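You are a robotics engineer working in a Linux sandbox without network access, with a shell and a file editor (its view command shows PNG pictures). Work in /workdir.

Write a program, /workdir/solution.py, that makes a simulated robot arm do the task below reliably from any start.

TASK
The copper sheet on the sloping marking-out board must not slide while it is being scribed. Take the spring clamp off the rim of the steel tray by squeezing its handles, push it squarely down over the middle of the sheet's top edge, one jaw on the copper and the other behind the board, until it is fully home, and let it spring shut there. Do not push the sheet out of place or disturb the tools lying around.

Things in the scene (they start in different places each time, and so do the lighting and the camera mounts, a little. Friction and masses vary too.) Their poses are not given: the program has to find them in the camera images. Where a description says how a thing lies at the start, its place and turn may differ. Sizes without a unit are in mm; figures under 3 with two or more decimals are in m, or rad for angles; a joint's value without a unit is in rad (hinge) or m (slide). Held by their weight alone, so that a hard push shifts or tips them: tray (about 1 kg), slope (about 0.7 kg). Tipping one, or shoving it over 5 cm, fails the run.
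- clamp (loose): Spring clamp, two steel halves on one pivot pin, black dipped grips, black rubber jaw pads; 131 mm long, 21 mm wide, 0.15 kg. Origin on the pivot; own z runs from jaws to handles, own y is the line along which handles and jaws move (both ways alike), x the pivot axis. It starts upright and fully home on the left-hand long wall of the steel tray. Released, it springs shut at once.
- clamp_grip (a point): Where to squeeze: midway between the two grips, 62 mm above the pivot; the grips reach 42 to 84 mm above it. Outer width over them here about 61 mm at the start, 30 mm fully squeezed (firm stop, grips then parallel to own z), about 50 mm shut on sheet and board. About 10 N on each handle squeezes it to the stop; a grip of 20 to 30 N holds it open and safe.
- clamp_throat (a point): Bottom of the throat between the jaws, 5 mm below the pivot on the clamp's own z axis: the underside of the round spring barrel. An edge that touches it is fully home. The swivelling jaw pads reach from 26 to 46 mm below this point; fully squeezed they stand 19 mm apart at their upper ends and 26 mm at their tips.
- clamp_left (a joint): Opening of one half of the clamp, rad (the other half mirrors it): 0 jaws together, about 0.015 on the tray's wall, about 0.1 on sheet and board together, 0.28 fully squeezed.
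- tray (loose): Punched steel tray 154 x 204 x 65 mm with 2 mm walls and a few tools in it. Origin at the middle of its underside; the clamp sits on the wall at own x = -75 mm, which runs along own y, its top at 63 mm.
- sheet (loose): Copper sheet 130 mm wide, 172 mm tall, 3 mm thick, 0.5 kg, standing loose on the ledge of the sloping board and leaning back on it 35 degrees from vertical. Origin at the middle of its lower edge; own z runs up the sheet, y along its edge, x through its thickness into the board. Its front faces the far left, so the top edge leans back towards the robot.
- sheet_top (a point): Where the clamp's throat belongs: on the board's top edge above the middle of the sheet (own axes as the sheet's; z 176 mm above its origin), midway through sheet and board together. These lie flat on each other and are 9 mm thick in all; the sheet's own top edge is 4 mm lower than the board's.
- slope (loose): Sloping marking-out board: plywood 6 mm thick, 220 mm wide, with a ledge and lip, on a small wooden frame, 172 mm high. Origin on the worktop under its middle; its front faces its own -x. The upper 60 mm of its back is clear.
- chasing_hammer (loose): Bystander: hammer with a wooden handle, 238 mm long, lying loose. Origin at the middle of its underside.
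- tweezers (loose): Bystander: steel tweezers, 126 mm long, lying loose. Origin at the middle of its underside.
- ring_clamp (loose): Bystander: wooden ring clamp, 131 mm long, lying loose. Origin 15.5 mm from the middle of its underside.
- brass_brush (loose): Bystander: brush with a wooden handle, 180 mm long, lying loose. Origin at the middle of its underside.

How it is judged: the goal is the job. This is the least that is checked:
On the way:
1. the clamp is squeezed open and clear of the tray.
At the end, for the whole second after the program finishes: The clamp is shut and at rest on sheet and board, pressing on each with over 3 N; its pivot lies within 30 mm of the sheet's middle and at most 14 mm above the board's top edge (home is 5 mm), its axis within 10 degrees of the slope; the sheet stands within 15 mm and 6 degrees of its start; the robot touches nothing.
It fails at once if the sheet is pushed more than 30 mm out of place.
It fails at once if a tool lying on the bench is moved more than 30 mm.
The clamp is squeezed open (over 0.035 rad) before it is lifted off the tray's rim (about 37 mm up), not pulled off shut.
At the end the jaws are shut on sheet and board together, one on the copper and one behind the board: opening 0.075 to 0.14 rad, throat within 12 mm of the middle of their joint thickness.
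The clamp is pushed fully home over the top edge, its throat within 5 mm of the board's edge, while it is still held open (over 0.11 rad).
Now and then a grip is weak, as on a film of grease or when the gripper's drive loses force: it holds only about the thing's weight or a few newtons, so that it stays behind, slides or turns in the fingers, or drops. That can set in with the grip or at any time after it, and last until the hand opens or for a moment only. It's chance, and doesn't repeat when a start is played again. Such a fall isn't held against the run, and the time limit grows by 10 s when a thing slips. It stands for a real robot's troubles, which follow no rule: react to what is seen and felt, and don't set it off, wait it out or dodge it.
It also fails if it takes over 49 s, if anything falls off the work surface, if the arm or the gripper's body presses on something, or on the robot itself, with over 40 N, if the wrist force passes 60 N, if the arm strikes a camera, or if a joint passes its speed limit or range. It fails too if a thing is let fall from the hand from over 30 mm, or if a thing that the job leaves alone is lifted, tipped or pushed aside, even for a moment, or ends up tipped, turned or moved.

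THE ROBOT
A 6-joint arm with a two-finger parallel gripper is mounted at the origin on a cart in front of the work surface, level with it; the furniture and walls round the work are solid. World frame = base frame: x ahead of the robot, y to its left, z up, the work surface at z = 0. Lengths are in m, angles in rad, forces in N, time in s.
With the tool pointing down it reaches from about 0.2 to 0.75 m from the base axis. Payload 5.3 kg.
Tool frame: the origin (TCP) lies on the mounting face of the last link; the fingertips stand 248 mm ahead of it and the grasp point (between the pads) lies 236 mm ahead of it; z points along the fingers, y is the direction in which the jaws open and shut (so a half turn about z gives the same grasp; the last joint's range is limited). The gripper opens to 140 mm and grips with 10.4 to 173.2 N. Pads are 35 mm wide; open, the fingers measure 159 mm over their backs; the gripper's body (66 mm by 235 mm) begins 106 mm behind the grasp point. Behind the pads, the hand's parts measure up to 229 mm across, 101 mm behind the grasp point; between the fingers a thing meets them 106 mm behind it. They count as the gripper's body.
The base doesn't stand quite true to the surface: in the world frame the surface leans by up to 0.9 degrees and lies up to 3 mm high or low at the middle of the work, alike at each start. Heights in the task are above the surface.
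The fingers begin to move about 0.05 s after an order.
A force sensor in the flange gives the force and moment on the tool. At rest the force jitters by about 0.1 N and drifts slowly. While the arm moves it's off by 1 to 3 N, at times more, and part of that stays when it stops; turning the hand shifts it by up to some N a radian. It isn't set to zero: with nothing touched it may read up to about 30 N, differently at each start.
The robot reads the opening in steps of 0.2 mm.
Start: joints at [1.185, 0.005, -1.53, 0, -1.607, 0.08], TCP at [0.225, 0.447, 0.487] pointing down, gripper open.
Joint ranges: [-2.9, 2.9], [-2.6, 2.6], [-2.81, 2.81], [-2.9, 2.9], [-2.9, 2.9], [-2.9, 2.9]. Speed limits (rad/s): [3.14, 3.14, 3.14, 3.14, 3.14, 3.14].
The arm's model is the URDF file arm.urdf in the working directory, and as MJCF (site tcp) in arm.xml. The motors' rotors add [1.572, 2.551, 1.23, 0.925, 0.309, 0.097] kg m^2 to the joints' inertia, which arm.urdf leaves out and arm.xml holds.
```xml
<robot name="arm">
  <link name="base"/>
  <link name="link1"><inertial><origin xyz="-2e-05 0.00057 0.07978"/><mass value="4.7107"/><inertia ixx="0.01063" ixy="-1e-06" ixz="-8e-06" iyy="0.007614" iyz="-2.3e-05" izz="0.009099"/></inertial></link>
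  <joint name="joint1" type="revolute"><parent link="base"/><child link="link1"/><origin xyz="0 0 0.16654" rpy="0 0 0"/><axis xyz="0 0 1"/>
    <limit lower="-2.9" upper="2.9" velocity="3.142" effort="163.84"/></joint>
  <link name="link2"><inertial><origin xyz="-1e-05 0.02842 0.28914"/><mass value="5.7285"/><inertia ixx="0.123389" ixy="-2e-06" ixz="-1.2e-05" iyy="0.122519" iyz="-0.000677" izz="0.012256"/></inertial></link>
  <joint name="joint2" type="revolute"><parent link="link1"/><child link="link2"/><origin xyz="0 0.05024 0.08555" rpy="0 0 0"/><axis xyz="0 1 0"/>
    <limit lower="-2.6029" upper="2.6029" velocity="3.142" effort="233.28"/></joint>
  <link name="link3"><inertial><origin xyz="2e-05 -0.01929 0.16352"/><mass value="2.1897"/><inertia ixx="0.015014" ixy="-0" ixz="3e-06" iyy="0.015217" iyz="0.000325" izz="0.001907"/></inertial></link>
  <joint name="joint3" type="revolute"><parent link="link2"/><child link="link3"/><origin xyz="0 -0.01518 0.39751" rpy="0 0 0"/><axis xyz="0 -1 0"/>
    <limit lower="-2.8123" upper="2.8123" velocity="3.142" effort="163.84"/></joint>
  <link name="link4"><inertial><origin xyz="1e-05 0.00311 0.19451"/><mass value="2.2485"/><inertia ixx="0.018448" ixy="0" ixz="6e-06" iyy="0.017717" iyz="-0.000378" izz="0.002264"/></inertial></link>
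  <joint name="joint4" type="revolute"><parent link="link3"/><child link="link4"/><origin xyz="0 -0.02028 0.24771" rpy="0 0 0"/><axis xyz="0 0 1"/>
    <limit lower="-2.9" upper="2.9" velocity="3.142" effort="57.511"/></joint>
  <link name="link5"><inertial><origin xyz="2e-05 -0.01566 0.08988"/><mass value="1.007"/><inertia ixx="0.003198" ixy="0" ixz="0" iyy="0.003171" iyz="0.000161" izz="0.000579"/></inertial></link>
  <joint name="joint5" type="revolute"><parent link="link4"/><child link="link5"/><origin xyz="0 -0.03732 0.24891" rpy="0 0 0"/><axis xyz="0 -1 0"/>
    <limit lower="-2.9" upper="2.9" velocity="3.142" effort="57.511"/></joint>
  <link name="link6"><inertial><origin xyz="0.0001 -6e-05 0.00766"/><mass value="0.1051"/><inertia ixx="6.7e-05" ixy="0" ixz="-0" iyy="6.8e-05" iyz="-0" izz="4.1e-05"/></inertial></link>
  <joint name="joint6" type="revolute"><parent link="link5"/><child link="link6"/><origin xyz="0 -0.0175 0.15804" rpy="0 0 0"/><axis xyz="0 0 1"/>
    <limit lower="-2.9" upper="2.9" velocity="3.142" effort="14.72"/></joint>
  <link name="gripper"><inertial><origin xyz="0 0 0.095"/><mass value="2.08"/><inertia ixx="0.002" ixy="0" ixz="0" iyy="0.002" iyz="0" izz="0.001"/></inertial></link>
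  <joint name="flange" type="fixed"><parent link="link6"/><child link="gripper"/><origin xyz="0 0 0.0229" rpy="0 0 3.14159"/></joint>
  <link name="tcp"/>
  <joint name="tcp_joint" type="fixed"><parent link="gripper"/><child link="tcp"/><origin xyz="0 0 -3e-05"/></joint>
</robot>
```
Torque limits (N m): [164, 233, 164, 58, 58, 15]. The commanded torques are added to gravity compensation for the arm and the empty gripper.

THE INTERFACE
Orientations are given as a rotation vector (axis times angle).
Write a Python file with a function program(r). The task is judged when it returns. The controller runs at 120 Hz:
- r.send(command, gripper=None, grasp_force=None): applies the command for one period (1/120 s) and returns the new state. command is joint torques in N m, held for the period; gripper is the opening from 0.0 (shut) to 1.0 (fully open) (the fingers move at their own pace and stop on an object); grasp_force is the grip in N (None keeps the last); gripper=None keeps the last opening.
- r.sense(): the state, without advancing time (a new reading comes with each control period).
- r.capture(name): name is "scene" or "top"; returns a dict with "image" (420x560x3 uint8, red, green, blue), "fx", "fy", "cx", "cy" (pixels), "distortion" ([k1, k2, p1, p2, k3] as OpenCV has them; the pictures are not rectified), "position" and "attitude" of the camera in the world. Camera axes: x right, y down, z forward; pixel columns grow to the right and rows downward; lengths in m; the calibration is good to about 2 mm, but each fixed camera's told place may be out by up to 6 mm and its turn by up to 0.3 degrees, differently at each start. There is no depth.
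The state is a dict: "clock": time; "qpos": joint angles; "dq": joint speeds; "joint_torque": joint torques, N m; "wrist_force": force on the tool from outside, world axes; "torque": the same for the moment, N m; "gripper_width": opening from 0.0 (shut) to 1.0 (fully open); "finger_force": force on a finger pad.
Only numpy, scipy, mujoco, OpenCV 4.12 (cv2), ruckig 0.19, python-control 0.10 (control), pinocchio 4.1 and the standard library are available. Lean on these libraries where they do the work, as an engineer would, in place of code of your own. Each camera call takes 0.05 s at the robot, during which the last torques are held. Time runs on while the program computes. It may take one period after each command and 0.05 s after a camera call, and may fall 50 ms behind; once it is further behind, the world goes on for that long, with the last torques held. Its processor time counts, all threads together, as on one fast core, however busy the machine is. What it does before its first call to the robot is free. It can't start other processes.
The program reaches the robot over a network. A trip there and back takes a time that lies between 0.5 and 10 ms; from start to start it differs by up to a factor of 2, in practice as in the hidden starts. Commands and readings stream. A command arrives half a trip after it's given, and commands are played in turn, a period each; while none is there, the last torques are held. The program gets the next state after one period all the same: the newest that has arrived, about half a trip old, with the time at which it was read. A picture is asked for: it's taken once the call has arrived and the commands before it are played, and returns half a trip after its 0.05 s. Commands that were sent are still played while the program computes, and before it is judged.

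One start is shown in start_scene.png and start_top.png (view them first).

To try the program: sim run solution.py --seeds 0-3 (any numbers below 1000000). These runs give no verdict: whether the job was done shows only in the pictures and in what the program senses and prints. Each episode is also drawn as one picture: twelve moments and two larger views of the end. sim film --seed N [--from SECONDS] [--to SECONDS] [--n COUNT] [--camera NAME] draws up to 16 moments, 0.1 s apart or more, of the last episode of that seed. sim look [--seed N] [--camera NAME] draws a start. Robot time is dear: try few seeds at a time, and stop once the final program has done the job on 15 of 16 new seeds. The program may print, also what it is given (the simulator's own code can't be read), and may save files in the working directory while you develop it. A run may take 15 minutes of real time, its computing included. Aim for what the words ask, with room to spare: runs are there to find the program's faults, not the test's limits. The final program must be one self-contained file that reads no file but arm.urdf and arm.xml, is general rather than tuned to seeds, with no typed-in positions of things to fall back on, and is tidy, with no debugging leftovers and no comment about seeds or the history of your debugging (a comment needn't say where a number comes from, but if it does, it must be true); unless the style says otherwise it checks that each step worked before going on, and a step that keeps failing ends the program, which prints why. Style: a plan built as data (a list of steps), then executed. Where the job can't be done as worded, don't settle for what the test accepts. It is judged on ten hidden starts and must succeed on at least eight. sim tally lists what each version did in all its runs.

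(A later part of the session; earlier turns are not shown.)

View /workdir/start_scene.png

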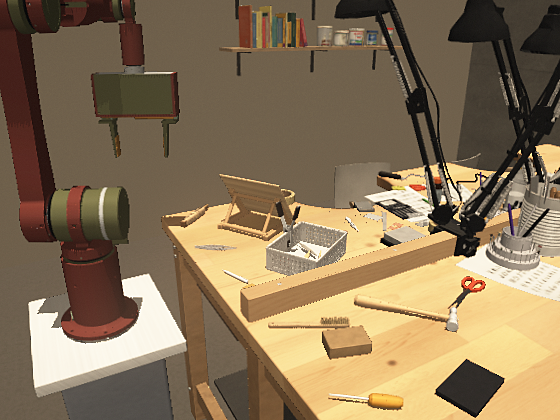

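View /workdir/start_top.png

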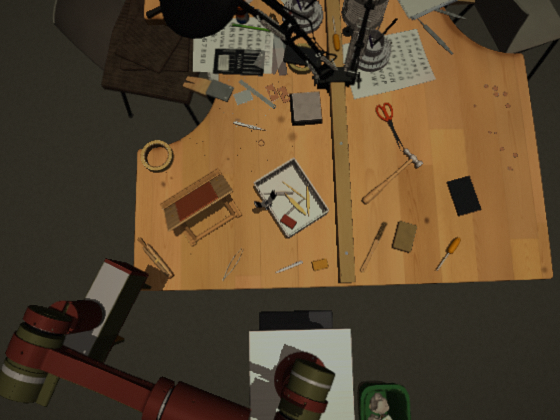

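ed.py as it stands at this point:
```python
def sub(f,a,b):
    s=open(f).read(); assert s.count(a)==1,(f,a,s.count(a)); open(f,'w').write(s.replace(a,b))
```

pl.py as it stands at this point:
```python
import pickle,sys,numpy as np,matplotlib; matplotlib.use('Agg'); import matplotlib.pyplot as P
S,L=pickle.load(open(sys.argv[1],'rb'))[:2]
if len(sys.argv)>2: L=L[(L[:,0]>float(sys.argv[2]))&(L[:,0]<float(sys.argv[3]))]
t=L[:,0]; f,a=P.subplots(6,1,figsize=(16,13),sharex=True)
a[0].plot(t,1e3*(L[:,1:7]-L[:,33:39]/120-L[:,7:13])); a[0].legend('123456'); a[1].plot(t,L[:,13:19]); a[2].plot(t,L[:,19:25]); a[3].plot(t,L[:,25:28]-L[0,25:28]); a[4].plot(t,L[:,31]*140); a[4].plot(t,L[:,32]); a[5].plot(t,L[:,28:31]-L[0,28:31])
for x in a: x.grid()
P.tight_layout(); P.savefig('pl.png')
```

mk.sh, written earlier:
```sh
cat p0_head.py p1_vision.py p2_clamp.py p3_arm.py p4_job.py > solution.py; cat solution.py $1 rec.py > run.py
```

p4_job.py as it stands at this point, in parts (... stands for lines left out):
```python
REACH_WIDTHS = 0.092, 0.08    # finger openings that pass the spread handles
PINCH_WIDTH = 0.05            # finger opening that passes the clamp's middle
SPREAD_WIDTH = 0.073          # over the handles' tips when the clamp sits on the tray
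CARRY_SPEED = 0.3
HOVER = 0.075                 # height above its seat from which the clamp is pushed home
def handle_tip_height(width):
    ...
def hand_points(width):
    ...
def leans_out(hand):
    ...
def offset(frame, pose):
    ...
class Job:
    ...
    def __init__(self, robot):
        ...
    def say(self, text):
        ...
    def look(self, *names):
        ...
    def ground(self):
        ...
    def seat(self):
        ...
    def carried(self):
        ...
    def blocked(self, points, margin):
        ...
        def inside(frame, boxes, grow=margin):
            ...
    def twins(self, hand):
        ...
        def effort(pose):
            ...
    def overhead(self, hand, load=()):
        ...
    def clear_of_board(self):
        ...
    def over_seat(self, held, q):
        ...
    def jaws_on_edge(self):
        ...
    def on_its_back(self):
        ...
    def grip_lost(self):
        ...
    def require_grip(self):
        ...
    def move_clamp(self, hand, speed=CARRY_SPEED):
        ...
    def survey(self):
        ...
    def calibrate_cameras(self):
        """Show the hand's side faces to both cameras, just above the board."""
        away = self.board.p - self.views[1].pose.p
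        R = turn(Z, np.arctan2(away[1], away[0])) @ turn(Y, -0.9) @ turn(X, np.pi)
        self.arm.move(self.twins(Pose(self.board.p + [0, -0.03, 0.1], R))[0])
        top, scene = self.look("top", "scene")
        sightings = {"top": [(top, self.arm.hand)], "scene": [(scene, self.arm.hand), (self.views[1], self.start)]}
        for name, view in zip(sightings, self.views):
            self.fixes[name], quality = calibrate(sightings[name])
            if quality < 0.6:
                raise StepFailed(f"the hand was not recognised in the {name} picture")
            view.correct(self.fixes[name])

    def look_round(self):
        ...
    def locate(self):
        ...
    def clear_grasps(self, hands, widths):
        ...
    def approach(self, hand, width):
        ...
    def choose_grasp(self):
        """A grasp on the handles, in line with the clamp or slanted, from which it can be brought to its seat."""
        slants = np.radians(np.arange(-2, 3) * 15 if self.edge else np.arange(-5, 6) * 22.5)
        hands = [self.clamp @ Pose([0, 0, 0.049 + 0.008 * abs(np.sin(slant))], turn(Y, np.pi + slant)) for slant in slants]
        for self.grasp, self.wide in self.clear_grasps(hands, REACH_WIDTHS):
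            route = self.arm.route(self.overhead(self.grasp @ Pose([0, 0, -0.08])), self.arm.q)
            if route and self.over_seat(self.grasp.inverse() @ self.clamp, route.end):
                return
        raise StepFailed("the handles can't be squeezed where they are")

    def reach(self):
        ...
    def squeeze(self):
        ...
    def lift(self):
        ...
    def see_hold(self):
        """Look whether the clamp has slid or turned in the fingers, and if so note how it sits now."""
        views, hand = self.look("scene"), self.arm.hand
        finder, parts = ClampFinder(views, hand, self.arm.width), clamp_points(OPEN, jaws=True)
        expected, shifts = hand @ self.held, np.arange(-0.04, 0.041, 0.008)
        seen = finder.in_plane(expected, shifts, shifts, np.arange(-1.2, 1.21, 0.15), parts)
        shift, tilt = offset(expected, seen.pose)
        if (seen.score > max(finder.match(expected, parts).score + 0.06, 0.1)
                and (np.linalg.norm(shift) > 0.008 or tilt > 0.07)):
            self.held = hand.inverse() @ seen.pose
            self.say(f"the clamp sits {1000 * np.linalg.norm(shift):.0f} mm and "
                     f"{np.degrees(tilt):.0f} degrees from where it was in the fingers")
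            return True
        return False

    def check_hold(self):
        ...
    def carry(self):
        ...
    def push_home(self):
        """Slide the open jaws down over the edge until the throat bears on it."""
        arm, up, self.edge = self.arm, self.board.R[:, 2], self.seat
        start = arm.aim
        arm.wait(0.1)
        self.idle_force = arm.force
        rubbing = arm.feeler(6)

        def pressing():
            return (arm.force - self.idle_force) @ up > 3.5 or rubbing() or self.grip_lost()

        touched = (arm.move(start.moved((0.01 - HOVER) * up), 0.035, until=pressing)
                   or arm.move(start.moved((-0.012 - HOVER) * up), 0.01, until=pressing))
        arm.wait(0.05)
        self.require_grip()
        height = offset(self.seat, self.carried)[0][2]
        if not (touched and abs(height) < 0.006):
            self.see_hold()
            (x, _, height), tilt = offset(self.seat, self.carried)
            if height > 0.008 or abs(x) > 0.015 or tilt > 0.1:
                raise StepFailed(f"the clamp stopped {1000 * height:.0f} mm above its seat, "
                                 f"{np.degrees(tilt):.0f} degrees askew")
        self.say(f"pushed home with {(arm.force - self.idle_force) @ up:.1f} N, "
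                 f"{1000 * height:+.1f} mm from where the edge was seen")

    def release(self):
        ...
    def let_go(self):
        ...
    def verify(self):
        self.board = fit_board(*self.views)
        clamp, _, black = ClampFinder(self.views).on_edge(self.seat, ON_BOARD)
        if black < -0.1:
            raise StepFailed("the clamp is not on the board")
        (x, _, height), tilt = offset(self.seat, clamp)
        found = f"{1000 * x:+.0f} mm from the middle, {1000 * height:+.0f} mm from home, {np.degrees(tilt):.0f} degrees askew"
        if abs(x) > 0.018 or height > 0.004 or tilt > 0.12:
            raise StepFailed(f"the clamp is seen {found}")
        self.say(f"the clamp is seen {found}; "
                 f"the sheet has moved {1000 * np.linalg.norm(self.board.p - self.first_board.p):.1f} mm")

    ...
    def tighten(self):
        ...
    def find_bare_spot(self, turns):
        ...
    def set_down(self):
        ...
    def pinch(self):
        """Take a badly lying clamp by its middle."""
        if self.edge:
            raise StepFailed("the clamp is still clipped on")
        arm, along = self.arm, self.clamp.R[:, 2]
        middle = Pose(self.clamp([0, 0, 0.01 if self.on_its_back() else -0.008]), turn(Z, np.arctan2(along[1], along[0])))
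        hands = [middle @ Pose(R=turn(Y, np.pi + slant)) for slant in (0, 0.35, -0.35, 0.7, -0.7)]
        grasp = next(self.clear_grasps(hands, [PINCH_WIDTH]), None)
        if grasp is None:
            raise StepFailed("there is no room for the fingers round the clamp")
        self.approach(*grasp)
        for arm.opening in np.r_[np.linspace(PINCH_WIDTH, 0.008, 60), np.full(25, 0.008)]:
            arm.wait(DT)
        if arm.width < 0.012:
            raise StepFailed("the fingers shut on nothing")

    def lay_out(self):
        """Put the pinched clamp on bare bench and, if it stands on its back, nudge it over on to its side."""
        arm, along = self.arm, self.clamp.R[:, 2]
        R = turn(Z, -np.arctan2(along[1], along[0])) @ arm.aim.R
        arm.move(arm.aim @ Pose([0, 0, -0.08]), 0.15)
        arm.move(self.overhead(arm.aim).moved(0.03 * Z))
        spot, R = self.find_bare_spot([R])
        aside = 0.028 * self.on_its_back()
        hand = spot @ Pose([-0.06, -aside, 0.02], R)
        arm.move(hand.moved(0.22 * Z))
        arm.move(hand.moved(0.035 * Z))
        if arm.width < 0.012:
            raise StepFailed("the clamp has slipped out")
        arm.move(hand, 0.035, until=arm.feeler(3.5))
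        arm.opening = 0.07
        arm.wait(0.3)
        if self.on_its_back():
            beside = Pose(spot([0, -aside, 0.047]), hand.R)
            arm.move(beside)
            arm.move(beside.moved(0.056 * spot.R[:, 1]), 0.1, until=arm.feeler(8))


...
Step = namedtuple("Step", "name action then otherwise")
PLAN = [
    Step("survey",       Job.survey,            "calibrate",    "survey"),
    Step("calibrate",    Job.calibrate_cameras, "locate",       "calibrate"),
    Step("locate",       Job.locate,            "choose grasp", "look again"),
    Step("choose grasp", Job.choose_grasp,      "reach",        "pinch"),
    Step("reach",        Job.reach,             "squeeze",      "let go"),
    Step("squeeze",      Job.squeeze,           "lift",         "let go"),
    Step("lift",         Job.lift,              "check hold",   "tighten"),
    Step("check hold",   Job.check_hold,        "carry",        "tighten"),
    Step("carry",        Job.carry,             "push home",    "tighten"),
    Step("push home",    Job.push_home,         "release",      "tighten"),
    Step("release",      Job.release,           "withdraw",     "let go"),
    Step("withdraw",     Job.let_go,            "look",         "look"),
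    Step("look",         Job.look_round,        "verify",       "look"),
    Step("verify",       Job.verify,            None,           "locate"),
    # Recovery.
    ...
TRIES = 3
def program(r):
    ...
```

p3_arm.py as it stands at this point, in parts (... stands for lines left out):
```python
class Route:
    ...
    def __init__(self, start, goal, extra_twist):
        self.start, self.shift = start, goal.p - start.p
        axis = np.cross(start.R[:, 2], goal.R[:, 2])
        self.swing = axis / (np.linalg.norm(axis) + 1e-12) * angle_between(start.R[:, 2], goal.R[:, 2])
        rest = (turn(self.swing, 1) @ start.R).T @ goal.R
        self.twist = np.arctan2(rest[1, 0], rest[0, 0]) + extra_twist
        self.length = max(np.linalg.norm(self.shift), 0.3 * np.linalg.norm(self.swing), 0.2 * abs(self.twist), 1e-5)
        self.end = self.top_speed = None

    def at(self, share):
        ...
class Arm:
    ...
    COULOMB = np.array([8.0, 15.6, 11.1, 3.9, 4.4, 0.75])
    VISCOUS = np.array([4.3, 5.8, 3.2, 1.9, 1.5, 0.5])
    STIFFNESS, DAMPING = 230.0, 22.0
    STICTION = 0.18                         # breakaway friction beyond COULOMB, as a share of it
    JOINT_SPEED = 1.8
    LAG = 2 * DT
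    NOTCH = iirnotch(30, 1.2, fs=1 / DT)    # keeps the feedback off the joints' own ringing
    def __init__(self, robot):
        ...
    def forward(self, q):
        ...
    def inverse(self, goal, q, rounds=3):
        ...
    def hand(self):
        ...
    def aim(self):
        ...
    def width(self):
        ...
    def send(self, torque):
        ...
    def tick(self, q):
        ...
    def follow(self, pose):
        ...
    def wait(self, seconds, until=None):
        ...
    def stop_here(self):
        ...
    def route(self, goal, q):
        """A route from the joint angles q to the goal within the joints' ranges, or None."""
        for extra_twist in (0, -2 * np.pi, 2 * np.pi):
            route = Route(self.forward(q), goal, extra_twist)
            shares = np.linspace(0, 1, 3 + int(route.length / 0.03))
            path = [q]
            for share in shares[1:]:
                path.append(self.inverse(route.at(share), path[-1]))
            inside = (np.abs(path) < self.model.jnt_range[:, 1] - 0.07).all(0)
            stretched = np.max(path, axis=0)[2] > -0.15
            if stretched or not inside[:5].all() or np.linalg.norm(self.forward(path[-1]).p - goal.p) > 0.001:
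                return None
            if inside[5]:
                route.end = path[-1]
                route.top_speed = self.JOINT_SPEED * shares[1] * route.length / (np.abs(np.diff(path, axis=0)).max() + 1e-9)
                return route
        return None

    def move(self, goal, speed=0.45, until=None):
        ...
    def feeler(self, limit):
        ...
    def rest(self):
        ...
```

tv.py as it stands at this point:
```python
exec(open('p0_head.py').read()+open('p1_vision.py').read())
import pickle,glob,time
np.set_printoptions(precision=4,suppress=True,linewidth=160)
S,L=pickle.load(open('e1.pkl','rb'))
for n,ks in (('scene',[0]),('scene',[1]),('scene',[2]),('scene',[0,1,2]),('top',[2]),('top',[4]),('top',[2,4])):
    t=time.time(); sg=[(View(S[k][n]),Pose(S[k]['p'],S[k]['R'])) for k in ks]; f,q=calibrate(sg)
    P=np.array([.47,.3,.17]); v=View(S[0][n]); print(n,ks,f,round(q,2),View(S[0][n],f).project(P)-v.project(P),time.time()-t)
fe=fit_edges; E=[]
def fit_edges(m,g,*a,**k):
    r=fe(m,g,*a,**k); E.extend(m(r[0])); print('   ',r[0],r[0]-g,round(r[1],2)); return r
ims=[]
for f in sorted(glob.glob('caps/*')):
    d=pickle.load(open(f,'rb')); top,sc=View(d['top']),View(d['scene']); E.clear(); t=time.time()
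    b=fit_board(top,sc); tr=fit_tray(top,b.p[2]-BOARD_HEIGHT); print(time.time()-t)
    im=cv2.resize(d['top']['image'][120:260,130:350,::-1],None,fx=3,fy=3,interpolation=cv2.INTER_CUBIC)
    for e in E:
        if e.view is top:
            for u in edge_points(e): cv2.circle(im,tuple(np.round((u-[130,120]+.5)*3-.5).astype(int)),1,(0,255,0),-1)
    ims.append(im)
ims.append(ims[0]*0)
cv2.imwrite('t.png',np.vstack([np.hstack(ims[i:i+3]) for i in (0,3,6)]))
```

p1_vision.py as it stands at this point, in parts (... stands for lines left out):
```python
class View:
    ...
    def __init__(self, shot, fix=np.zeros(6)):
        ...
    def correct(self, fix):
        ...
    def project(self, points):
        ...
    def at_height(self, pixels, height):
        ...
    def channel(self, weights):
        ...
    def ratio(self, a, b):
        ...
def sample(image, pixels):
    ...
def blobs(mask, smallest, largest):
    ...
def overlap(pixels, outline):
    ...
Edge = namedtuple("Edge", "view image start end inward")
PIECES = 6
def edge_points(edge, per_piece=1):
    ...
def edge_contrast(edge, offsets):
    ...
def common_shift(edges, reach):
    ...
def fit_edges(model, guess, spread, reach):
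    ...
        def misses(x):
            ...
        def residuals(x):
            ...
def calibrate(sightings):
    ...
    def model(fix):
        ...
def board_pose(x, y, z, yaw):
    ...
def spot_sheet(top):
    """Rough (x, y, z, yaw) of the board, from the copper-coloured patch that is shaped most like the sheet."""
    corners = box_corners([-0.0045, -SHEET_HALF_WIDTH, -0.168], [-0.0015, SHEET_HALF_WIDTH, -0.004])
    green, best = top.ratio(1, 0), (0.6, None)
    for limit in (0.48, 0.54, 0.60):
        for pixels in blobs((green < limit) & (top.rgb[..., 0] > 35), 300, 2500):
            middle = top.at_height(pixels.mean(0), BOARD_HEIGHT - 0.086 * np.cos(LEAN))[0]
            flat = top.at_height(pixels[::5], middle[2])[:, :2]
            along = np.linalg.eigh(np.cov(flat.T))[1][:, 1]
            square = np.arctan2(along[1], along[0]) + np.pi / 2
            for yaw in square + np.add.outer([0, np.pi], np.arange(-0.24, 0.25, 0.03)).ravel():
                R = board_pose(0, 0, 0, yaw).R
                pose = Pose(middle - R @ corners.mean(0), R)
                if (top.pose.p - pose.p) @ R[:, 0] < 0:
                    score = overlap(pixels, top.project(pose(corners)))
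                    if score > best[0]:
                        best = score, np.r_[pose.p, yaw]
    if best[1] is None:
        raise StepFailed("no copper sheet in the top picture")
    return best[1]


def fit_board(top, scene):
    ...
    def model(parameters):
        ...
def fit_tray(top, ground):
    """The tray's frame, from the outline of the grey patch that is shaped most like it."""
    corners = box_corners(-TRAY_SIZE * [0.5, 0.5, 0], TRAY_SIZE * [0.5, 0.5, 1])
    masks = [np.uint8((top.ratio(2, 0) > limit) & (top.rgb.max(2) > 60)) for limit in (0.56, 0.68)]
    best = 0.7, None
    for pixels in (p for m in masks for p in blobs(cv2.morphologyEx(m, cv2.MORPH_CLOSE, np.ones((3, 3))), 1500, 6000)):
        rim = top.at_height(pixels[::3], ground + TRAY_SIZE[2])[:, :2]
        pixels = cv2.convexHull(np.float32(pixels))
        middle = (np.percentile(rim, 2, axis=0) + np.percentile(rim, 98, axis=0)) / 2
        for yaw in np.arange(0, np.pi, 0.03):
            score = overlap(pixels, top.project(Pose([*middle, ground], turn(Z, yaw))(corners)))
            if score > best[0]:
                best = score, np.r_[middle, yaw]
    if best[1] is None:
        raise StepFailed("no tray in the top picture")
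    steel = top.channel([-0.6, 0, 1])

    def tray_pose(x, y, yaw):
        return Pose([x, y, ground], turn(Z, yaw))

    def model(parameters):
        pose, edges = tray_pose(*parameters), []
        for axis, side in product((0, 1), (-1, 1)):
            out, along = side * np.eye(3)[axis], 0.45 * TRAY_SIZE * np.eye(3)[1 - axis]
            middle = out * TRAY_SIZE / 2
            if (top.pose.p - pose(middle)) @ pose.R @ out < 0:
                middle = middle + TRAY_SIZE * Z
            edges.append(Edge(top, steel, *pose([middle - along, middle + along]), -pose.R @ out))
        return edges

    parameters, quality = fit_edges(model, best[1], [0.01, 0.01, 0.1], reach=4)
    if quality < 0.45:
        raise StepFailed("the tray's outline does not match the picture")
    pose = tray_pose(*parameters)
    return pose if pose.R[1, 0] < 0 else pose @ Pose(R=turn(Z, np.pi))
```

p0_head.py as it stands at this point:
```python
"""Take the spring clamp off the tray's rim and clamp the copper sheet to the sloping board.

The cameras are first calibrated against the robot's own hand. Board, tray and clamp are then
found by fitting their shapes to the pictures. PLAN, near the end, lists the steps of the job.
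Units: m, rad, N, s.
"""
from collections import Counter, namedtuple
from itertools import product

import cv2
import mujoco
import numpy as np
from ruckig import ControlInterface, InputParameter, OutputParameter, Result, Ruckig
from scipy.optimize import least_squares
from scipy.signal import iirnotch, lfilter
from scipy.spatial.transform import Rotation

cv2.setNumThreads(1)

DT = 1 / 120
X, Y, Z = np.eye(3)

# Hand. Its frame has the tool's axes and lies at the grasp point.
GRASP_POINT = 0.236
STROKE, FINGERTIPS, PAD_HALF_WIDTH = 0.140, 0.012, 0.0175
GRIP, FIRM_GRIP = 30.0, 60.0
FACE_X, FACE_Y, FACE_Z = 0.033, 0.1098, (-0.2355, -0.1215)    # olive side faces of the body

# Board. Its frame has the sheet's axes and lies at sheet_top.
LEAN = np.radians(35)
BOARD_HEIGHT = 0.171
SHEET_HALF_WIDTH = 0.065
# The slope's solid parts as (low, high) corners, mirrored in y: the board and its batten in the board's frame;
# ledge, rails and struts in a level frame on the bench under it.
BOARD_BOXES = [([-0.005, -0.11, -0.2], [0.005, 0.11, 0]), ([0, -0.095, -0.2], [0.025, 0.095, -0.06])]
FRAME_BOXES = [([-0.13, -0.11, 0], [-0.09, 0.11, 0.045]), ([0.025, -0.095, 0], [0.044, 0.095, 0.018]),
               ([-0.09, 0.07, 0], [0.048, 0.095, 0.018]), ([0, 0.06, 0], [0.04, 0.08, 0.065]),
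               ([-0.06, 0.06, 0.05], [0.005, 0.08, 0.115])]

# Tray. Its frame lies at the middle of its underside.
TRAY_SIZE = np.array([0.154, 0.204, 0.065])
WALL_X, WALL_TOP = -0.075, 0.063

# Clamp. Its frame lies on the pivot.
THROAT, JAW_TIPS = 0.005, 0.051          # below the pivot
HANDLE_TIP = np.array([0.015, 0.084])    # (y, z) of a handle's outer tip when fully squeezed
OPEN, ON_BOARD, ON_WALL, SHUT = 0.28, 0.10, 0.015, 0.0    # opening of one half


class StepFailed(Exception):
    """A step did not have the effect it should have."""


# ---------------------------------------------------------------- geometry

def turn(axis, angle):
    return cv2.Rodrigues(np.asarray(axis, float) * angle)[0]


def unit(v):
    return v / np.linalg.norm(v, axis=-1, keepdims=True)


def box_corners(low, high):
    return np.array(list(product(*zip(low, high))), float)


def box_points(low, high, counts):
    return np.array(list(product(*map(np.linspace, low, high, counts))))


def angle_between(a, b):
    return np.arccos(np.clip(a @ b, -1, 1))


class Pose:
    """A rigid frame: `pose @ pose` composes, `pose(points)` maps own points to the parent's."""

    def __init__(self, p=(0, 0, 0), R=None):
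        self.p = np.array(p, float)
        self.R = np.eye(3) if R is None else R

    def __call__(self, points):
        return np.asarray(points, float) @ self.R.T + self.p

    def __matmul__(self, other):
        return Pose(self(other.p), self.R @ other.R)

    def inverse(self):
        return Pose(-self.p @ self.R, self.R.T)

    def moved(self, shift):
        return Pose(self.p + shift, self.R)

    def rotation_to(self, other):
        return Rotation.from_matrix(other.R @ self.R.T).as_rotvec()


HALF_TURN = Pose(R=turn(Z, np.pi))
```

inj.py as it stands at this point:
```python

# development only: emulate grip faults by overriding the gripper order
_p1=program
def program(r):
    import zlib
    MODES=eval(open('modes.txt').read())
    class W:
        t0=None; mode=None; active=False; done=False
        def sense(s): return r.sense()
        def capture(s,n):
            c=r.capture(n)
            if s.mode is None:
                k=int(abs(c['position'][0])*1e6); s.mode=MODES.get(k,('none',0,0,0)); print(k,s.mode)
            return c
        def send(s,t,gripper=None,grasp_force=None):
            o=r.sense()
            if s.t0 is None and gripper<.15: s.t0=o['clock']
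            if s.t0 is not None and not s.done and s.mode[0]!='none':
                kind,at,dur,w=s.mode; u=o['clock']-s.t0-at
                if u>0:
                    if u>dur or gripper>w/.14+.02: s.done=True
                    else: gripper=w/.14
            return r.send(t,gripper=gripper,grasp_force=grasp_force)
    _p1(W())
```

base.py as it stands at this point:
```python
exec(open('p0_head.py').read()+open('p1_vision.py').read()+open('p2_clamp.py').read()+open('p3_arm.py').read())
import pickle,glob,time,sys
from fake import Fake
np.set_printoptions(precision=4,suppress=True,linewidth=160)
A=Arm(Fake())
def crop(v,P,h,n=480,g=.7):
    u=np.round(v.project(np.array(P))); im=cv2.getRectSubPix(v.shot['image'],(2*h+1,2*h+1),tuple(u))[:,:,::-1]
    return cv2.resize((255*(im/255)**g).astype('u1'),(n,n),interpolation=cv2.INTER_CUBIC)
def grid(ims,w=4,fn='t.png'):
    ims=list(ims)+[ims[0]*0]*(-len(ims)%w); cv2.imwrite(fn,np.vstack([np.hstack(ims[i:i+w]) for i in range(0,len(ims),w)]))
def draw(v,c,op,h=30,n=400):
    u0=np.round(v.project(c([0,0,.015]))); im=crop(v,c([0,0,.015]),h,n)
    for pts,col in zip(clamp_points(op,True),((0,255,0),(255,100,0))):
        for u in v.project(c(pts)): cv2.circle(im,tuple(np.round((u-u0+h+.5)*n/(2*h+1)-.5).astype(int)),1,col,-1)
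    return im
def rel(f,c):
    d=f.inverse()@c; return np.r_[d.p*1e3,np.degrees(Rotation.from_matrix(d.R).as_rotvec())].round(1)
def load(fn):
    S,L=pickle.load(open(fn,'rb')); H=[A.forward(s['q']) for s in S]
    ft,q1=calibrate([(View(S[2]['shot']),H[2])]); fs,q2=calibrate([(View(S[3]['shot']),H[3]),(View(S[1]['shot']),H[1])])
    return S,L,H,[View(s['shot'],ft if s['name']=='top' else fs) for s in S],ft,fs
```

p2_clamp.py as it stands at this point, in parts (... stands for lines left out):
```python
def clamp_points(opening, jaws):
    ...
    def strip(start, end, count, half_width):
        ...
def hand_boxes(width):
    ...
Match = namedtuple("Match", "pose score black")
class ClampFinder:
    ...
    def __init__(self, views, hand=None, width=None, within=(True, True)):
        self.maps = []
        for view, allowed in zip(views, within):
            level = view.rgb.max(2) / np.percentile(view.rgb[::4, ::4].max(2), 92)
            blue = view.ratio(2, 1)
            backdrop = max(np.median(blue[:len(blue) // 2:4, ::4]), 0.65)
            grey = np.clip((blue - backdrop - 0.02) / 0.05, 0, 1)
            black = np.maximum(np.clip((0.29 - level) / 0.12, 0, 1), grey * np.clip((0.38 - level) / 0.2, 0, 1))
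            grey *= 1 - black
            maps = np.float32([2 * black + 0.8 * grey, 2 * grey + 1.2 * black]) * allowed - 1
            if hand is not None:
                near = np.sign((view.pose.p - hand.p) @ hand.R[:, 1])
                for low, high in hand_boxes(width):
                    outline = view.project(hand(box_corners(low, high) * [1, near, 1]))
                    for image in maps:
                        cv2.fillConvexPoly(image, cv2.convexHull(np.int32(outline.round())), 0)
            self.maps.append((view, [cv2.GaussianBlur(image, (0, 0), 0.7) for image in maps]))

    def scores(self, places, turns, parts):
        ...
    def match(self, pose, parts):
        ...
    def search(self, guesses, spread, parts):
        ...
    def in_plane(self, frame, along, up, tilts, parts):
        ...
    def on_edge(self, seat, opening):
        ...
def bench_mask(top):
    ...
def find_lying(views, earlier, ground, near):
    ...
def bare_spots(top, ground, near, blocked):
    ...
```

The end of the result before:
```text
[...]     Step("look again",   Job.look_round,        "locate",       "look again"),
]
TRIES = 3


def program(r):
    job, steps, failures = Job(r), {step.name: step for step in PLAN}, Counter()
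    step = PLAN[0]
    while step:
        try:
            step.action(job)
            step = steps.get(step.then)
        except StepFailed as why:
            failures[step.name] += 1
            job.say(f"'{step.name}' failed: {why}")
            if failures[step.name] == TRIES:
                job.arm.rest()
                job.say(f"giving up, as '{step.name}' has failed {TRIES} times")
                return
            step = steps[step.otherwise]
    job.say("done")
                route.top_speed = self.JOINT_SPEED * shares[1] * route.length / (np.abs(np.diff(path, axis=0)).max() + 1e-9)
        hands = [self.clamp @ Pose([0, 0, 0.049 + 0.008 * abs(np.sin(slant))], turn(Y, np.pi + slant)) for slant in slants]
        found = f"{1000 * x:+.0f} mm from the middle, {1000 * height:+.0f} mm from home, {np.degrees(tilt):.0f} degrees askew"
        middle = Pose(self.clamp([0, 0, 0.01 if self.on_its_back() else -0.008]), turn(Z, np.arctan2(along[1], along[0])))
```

```bash
cd /workdir; python - <<'E'
from ed import sub
sub('p4_job.py','''        touched = (arm.move(start.moved((0.01 - HOVER) * up), 0.035, until=pressing)
                   or arm.move(start.moved((-0.012 - HOVER) * up), 0.01, until=pressing))
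        arm.wait(0.05)
        self.require_grip()
''','''        arm.move(start.moved((0.01 - HOVER) * up), 0.035, until=pressing)
        for _ in range(3):
            touched = pressing() or arm.move(start.moved((-0.012 - HOVER) * up), 0.01, until=pressing)
            arm.wait(0.08)
            self.require_grip()
            if not touched or (arm.force - self.idle_force) @ up > 2:
                break
''')
sub('p3_arm.py','''                route.end = path[-1]
                route.top_speed = self.JOINT_SPEED * shares[1] * route.length / (np.abs(np.diff(path, axis=0)).max() + 1e-9)
''','''                steepest = np.abs(np.diff(path, axis=0)).max() / (shares[1] * route.length)
                route.end, route.top_speed = path[-1], self.JOINT_SPEED / (steepest + 1e-6)
''')
sub('p4_job.py','''        hands = [self.clamp @ Pose([0, 0, 0.049 + 0.008 * abs(np.sin(slant))], turn(Y, np.pi + slant)) for slant in slants]
''','''        hands = [self.clamp @ Pose([0, 0, 0.049 + 0.008 * abs(np.sin(slant))], turn(Y, np.pi + slant))
                 for slant in slants]
''')
sub('p4_job.py','''        found = f"{1000 * x:+.0f} mm from the middle, {1000 * height:+.0f} mm from home, {np.degrees(tilt):.0f} degrees askew"
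''','''        found = (f"{1000 * x:+.0f} mm from the middle, {1000 * height:+.0f} mm from home, "
                 f"{np.degrees(tilt):.0f} degrees askew")
''')
sub('p4_job.py','''        middle = Pose(self.clamp([0, 0, 0.01 if self.on_its_back() else -0.008]), turn(Z, np.arctan2(along[1], along[0])))
''','''        middle = Pose(self.clamp([0, 0, 0.01 if self.on_its_back() else -0.008]), turn(Z, heading(along)))
''')
sub('p4_job.py','turn(Z, -np.arctan2(along[1], along[0]))','turn(Z, -heading(along))')
sub('p4_job.py','turn(Z, np.arctan2(away[1], away[0]))','turn(Z, heading(away))')
sub('p1_vision.py','np.arctan2(along[1], along[0])','heading(along)')
sub('p3_arm.py','np.arctan2(rest[1, 0], rest[0, 0])','heading(rest[:, 0])')
sub('p0_head.py','def angle_between','def heading(v):\n    return np.arctan2(v[1], v[0])\n\n\ndef angle_between')
sub('p1_vision.py','else pose @ Pose(R=turn(Z, np.pi))','else pose @ HALF_TURN')
sub('inj.py',"            if s.t0 is not None and not s.done and s.mode[0]!='none':","            if s.t0 is not None and not s.done and s.mode[0] not in('none','turned'):")
sub('inj.py',"    _p1(W())","""    w=W(); sq=Job.squeeze
    def squeeze(j):
        sq(j)
        if w.mode[0]=='turned': j.held=Pose([0,0,.012],turn(Y,.3))@j.held
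    PLAN[:]=[s._replace(action=squeeze) if s.name=='squeeze' else s for s in PLAN]
    _p1(w)""")
E
cat > modes.txt <<'E'
{266101:('turned',0,0,0),273890:('weak in carry',2.7,99,.071),290521:('slide',2.9,.22,.076),264893:('drop',2.5,.35,.09)}
E
sh mk.sh inj.py; (sim run run.py --seeds 5-8; sim run run.py --seeds 21-21) | grep -v -e printed
```

```text
seed 5: ran (19.35 s, 0.78 s of it while the program computed)
  peaks (forces smoothed over 0.04 s; joint_speed as a share of its limit): {'wrist_N': 4.39, 'joint_speed': 0.58}
    266101 ('turned', 0, 0, 0)
      1.9 s  the clamp is on the tray
      8.8 s  the clamp sits 18 mm and 18 degrees from where it was in the fingers
     13.9 s  pushed home with 5.3 N, +0.9 mm from where the edge was seen
     15.2 s  the handles came to rest 59 mm apart
     17.7 s  the clamp is seen +1 mm from the middle, -5 mm from home, 0 degrees askew; the sheet has moved 0.1 mm
     17.7 s  done
    logs/029_266101.pkl
seed 6: ran (23.58 s, 1.92 s of it while the program computed)
  peaks (forces smoothed over 0.04 s; joint_speed as a share of its limit): {'wrist_N': 9.64, 'joint_speed': 0.57}
    273890 ('weak in carry', 2.7, 99, 0.071)
      2.0 s  the clamp is on the tray
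      9.7 s  'carry' failed: the clamp is not held open: the fingers are 70 mm apart
     10.1 s  'tighten' failed: the clamp is not held open: the fingers are 71 mm apart
     20.2 s  'locate' failed: the clamp is nowhere to be seen
     21.0 s  'locate' failed: the clamp is nowhere to be seen
     21.7 s  'locate' failed: the clamp is nowhere to be seen
     22.3 s  giving up, as 'locate' has failed 3 times
    logs/031_273890.pkl
seed 7: ran (20.5 s, 0.71 s of it while the program computed)
  peaks (forces smoothed over 0.04 s; joint_speed as a share of its limit): {'wrist_N': 6.01, 'joint_speed': 0.58}
    290521 ('slide', 2.9, 0.22, 0.076)
      1.9 s  the clamp is on the tray
      9.8 s  'carry' failed: the clamp is not held open: the fingers are 73 mm apart
     15.1 s  pushed home with 4.7 N, -0.3 mm from where the edge was seen
     16.4 s  the handles came to rest 59 mm apart
     18.9 s  the clamp is seen -4 mm from the middle, -3 mm from home, 2 degrees askew; the sheet has moved 0.1 mm
     18.9 s  done
    logs/030_290521.pkl
seed 8: ran (34.52 s, 1.27 s of it while the program computed)
  peaks (forces smoothed over 0.04 s; joint_speed as a share of its limit): {'wrist_N': 16.31, 'joint_speed': 0.58}
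    264893 ('drop', 2.5, 0.35, 0.09)
      2.0 s  the clamp is on the tray
      9.7 s  'carry' failed: the clamp is not held open: the fingers are 84 mm apart
     10.1 s  'tighten' failed: the clamp is not held open: the fingers are 25 mm apart
     12.7 s  the clamp is lying on its side
     21.4 s  the clamp sits 30 mm and 4 degrees from where it was in the fingers
     23.9 s  the clamp sits 25 mm and 5 degrees from where it was in the fingers
     28.4 s  pushed home with 5.9 N, -3.4 mm from where the edge was seen
     29.6 s  the handles came to rest 58 mm apart
     33.0 s  the clamp is seen +0 mm from the middle, -3 mm from home, 0 degrees askew; the sheet has moved 0.1 mm
     33.0 s  done
    logs/032_264893.pkl
seed 5 drawn, picture: /workdir/pics/film_43_5.png
seed 6 drawn, picture: /workdir/pics/film_43_6.png
seed 7 drawn, picture: /workdir/pics/film_43_7.png
seed 8 drawn, picture: /workdir/pics/film_43_8.png
4 run
seed 21: ran (19.47 s, 0.81 s of it while the program computed)
  peaks (forces smoothed over 0.04 s; joint_speed as a share of its limit): {'wrist_N': 5.17, 'joint_speed': 0.57}
    288756 ('none', 0, 0, 0)
      2.0 s  the clamp is on the tray
     14.0 s  pushed home with 7.3 N, -0.5 mm from where the edge was seen
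     15.2 s  the handles came to rest 59 mm apart
     17.8 s  the clamp is seen -0 mm from the middle, -2 mm from home, 1 degrees askew; the sheet has moved 0.1 mm
     17.8 s  done
    logs/033_288756.pkl
seed 21 drawn, picture: /workdir/pics/film_44_21.png
1 run
```

```bash
cd /workdir; python pl.py logs/032* 12 30; python - <<'E'
exec(open('base.py').read()+open('p4_job.py').read())
ims=[]
S,L,H,V,ft,fs=load(glob.glob('logs/032*')[0]); print([(s['name'],round(s['t'],1)) for s in S])
b=fit_board(V[0],V[1]); g=b.p[2]-BOARD_HEIGHT
m=find_lying(V[5:7],V[:2],g,np.array([.55,.15,0])); ims+=[draw(V[5],m,0,45,480),draw(V[6],m,0,45,480)]
for k in range(7,len(S)-2): ims.append(crop(V[k],H[k].p,45))
S,L,H,V,ft,fs=load(glob.glob('logs/031*')[0]); ims+=[crop(V[5],[.55,.2,0],100),crop(V[6],[.55,.2,0],80)]
grid(ims)
E
```

View /workdir/t.png

View /workdir/pl.png

```text
[('top', 0.2), ('scene', 0.2), ('top', 2.1), ('scene', 2.2), ('scene', 9.2), ('top', 12.8), ('scene', 12.8), ('scene', 21.4), ('scene', 24.0), ('scene', 24.7), ('top', 33.0), ('scene', 33.1)]
```

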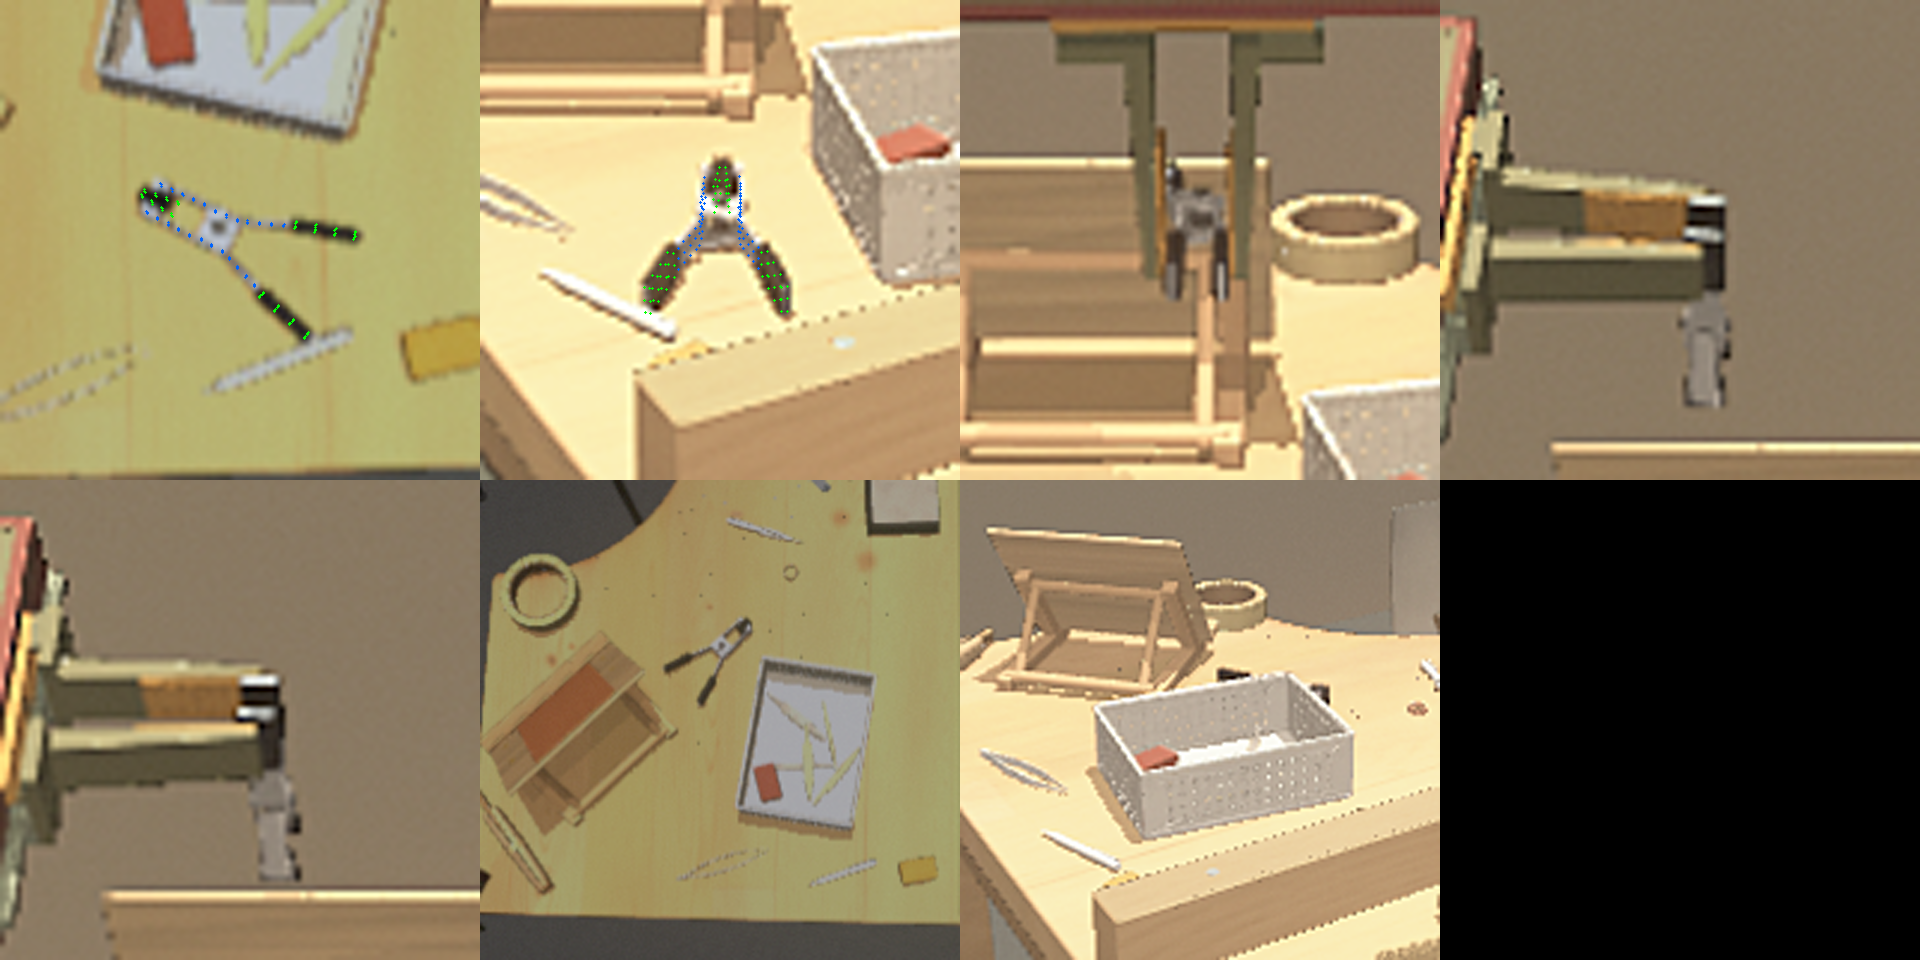

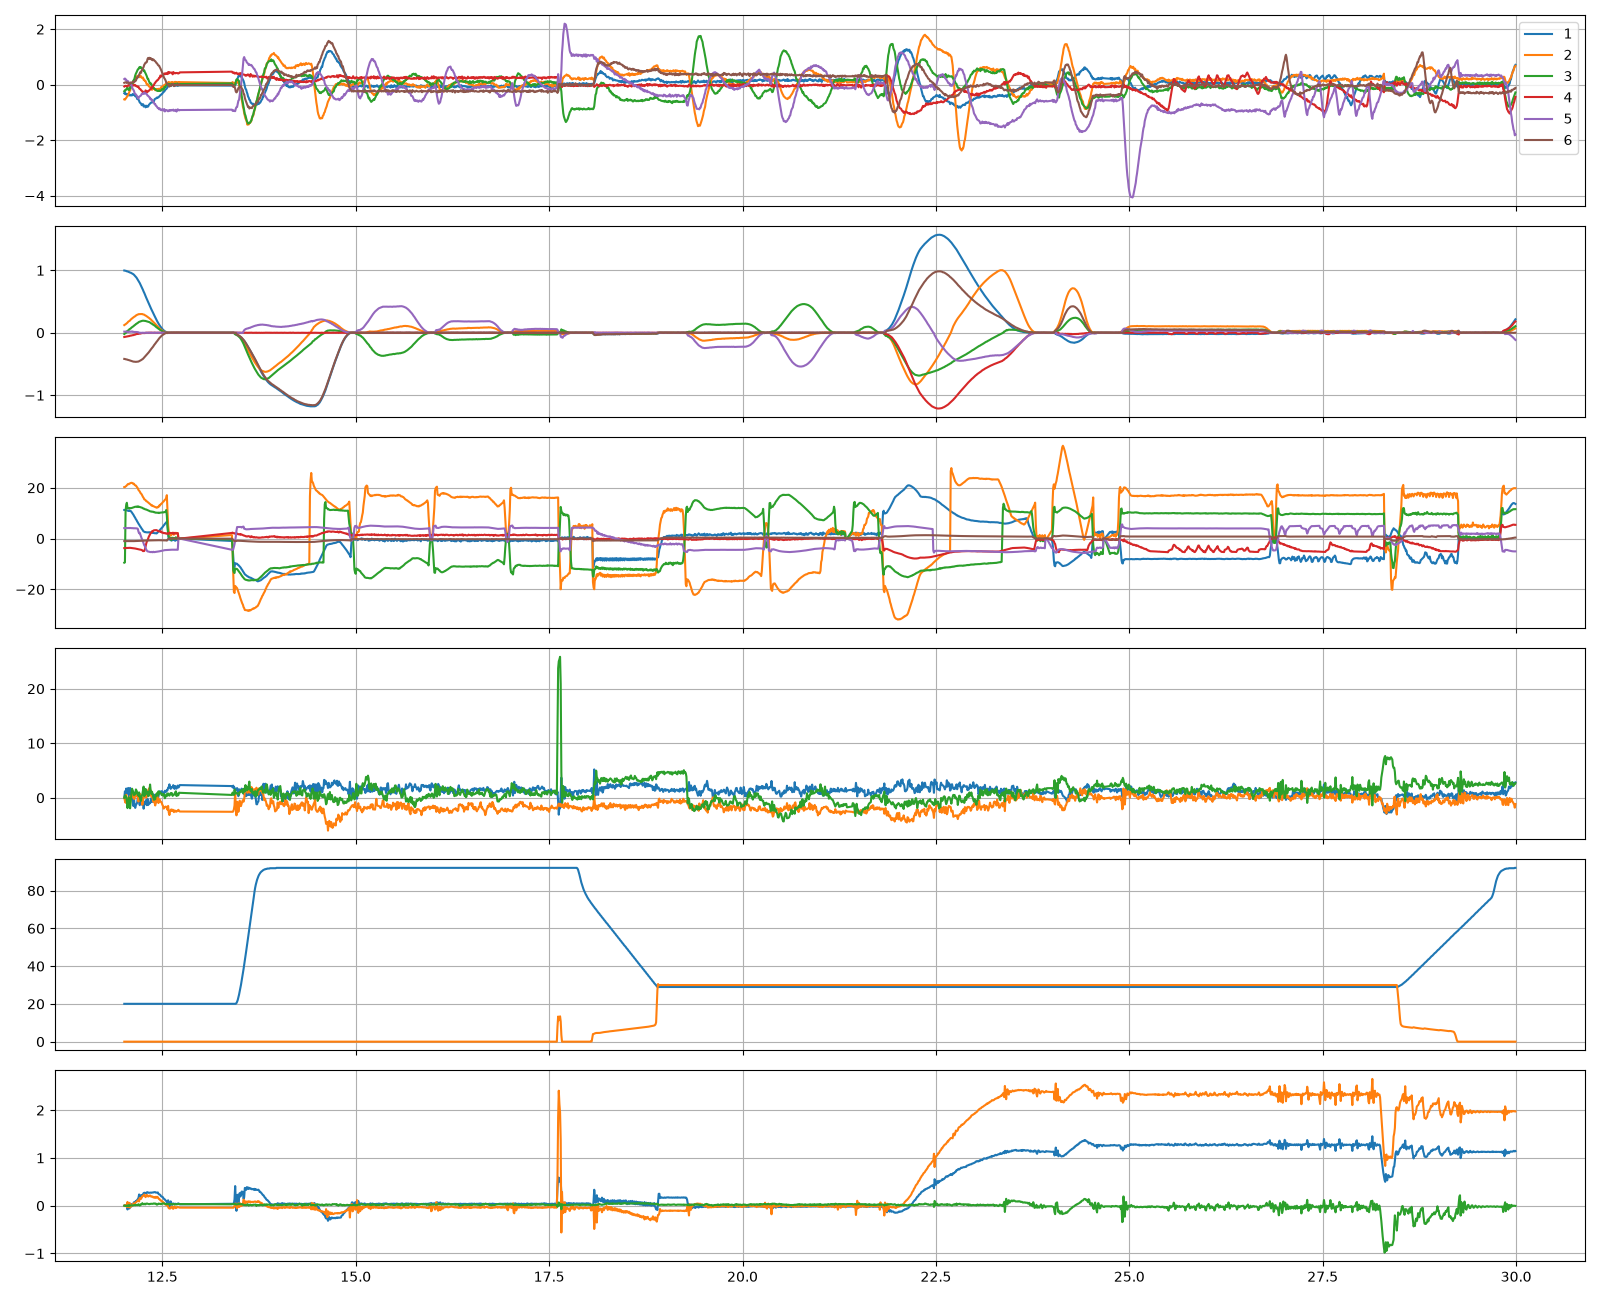

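```bash
cd /workdir; python - <<'E'
from ed import sub
sub('p2_clamp.py','''            blue = view.ratio(2, 1)
''','''            if np.ndim(allowed) and allowed.sum() > 50:    # lit grips are only the darkest of what is there
                level -= np.clip(np.sort(level[allowed])[25] - 0.1, 0, 0.25)
            blue = view.ratio(2, 1)
''')
sub('p4_job.py','''        finder, parts = ClampFinder(views, hand''','''        if abs(unit(views[0].pose.p - hand.p) @ hand.R[:, 1]) < 0.3:    # seen edge-on, a slide would not show
            return False
        finder, parts = ClampFinder(views, hand''')
E
cat > t7.py <<'E'
exec(open('base.py').read()+open('p4_job.py').read())
ims=[]
for n,k,near in (('016',5,.2),('017',5,.2),('019',5,.25),('020',4,.1),('021',5,.2),('021',7,.2),('022',5,-.2),('023',6,.1),('024',7,.2),('031',5,.2),('032',5,.15),('013',0,.2),('030',-2,.2)):
    S,L,H,V,ft,fs=load(glob.glob(f'logs/{n}*')[0]); b=fit_board(V[0],V[1]); g=b.p[2]-BOARD_HEIGHT
    k%=len(S); assert S[k]['name']=='top',(n,[s['name'] for s in S])
    m=find_lying(V[k:k+2],V[:2],g,np.array([.5,near,0])); print(n,m and (m.p,m.R[2]))
    if m: ims.append(draw(V[k],m,0,35,400))
grid(ims)
E
python t7.py
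```

View /workdir/t.png

```text
016 (array([0.4161, 0.2927, 0.0135]), array([-0.9459,  0.317 ,  0.0693]))
017 (array([0.4447, 0.2179, 0.0162]), array([-0.0287,  0.977 ,  0.2114]))
019 (array([0.3655, 0.2938, 0.0072]), array([-1.,  0.,  0.]))
020 (array([0.5987, 0.0668, 0.016 ]), array([0.0102, 0.977 , 0.2131]))
021 (array([0.4706, 0.24  , 0.0128]), array([-0.9596,  0.2732,  0.0674]))
021 (array([0.4195, 0.206 , 0.0053]), array([-1.,  0.,  0.]))
022 (array([ 0.5623, -0.2777,  0.0072]), array([-1., -0.,  0.]))
023 (array([0.4645, 0.0901, 0.0065]), array([-1.,  0.,  0.]))
024 (array([0.4171, 0.1691, 0.0071]), array([-1.,  0.,  0.]))
031 (array([0.6501, 0.2005, 0.0062]), array([-1., -0.,  0.]))
032 (array([0.4236, 0.0635, 0.0073]), array([-1., -0.,  0.]))
013 None
030 (array([0.4888, 0.3795, 0.0194]), array([0.0252, 0.977 , 0.2119]))
```

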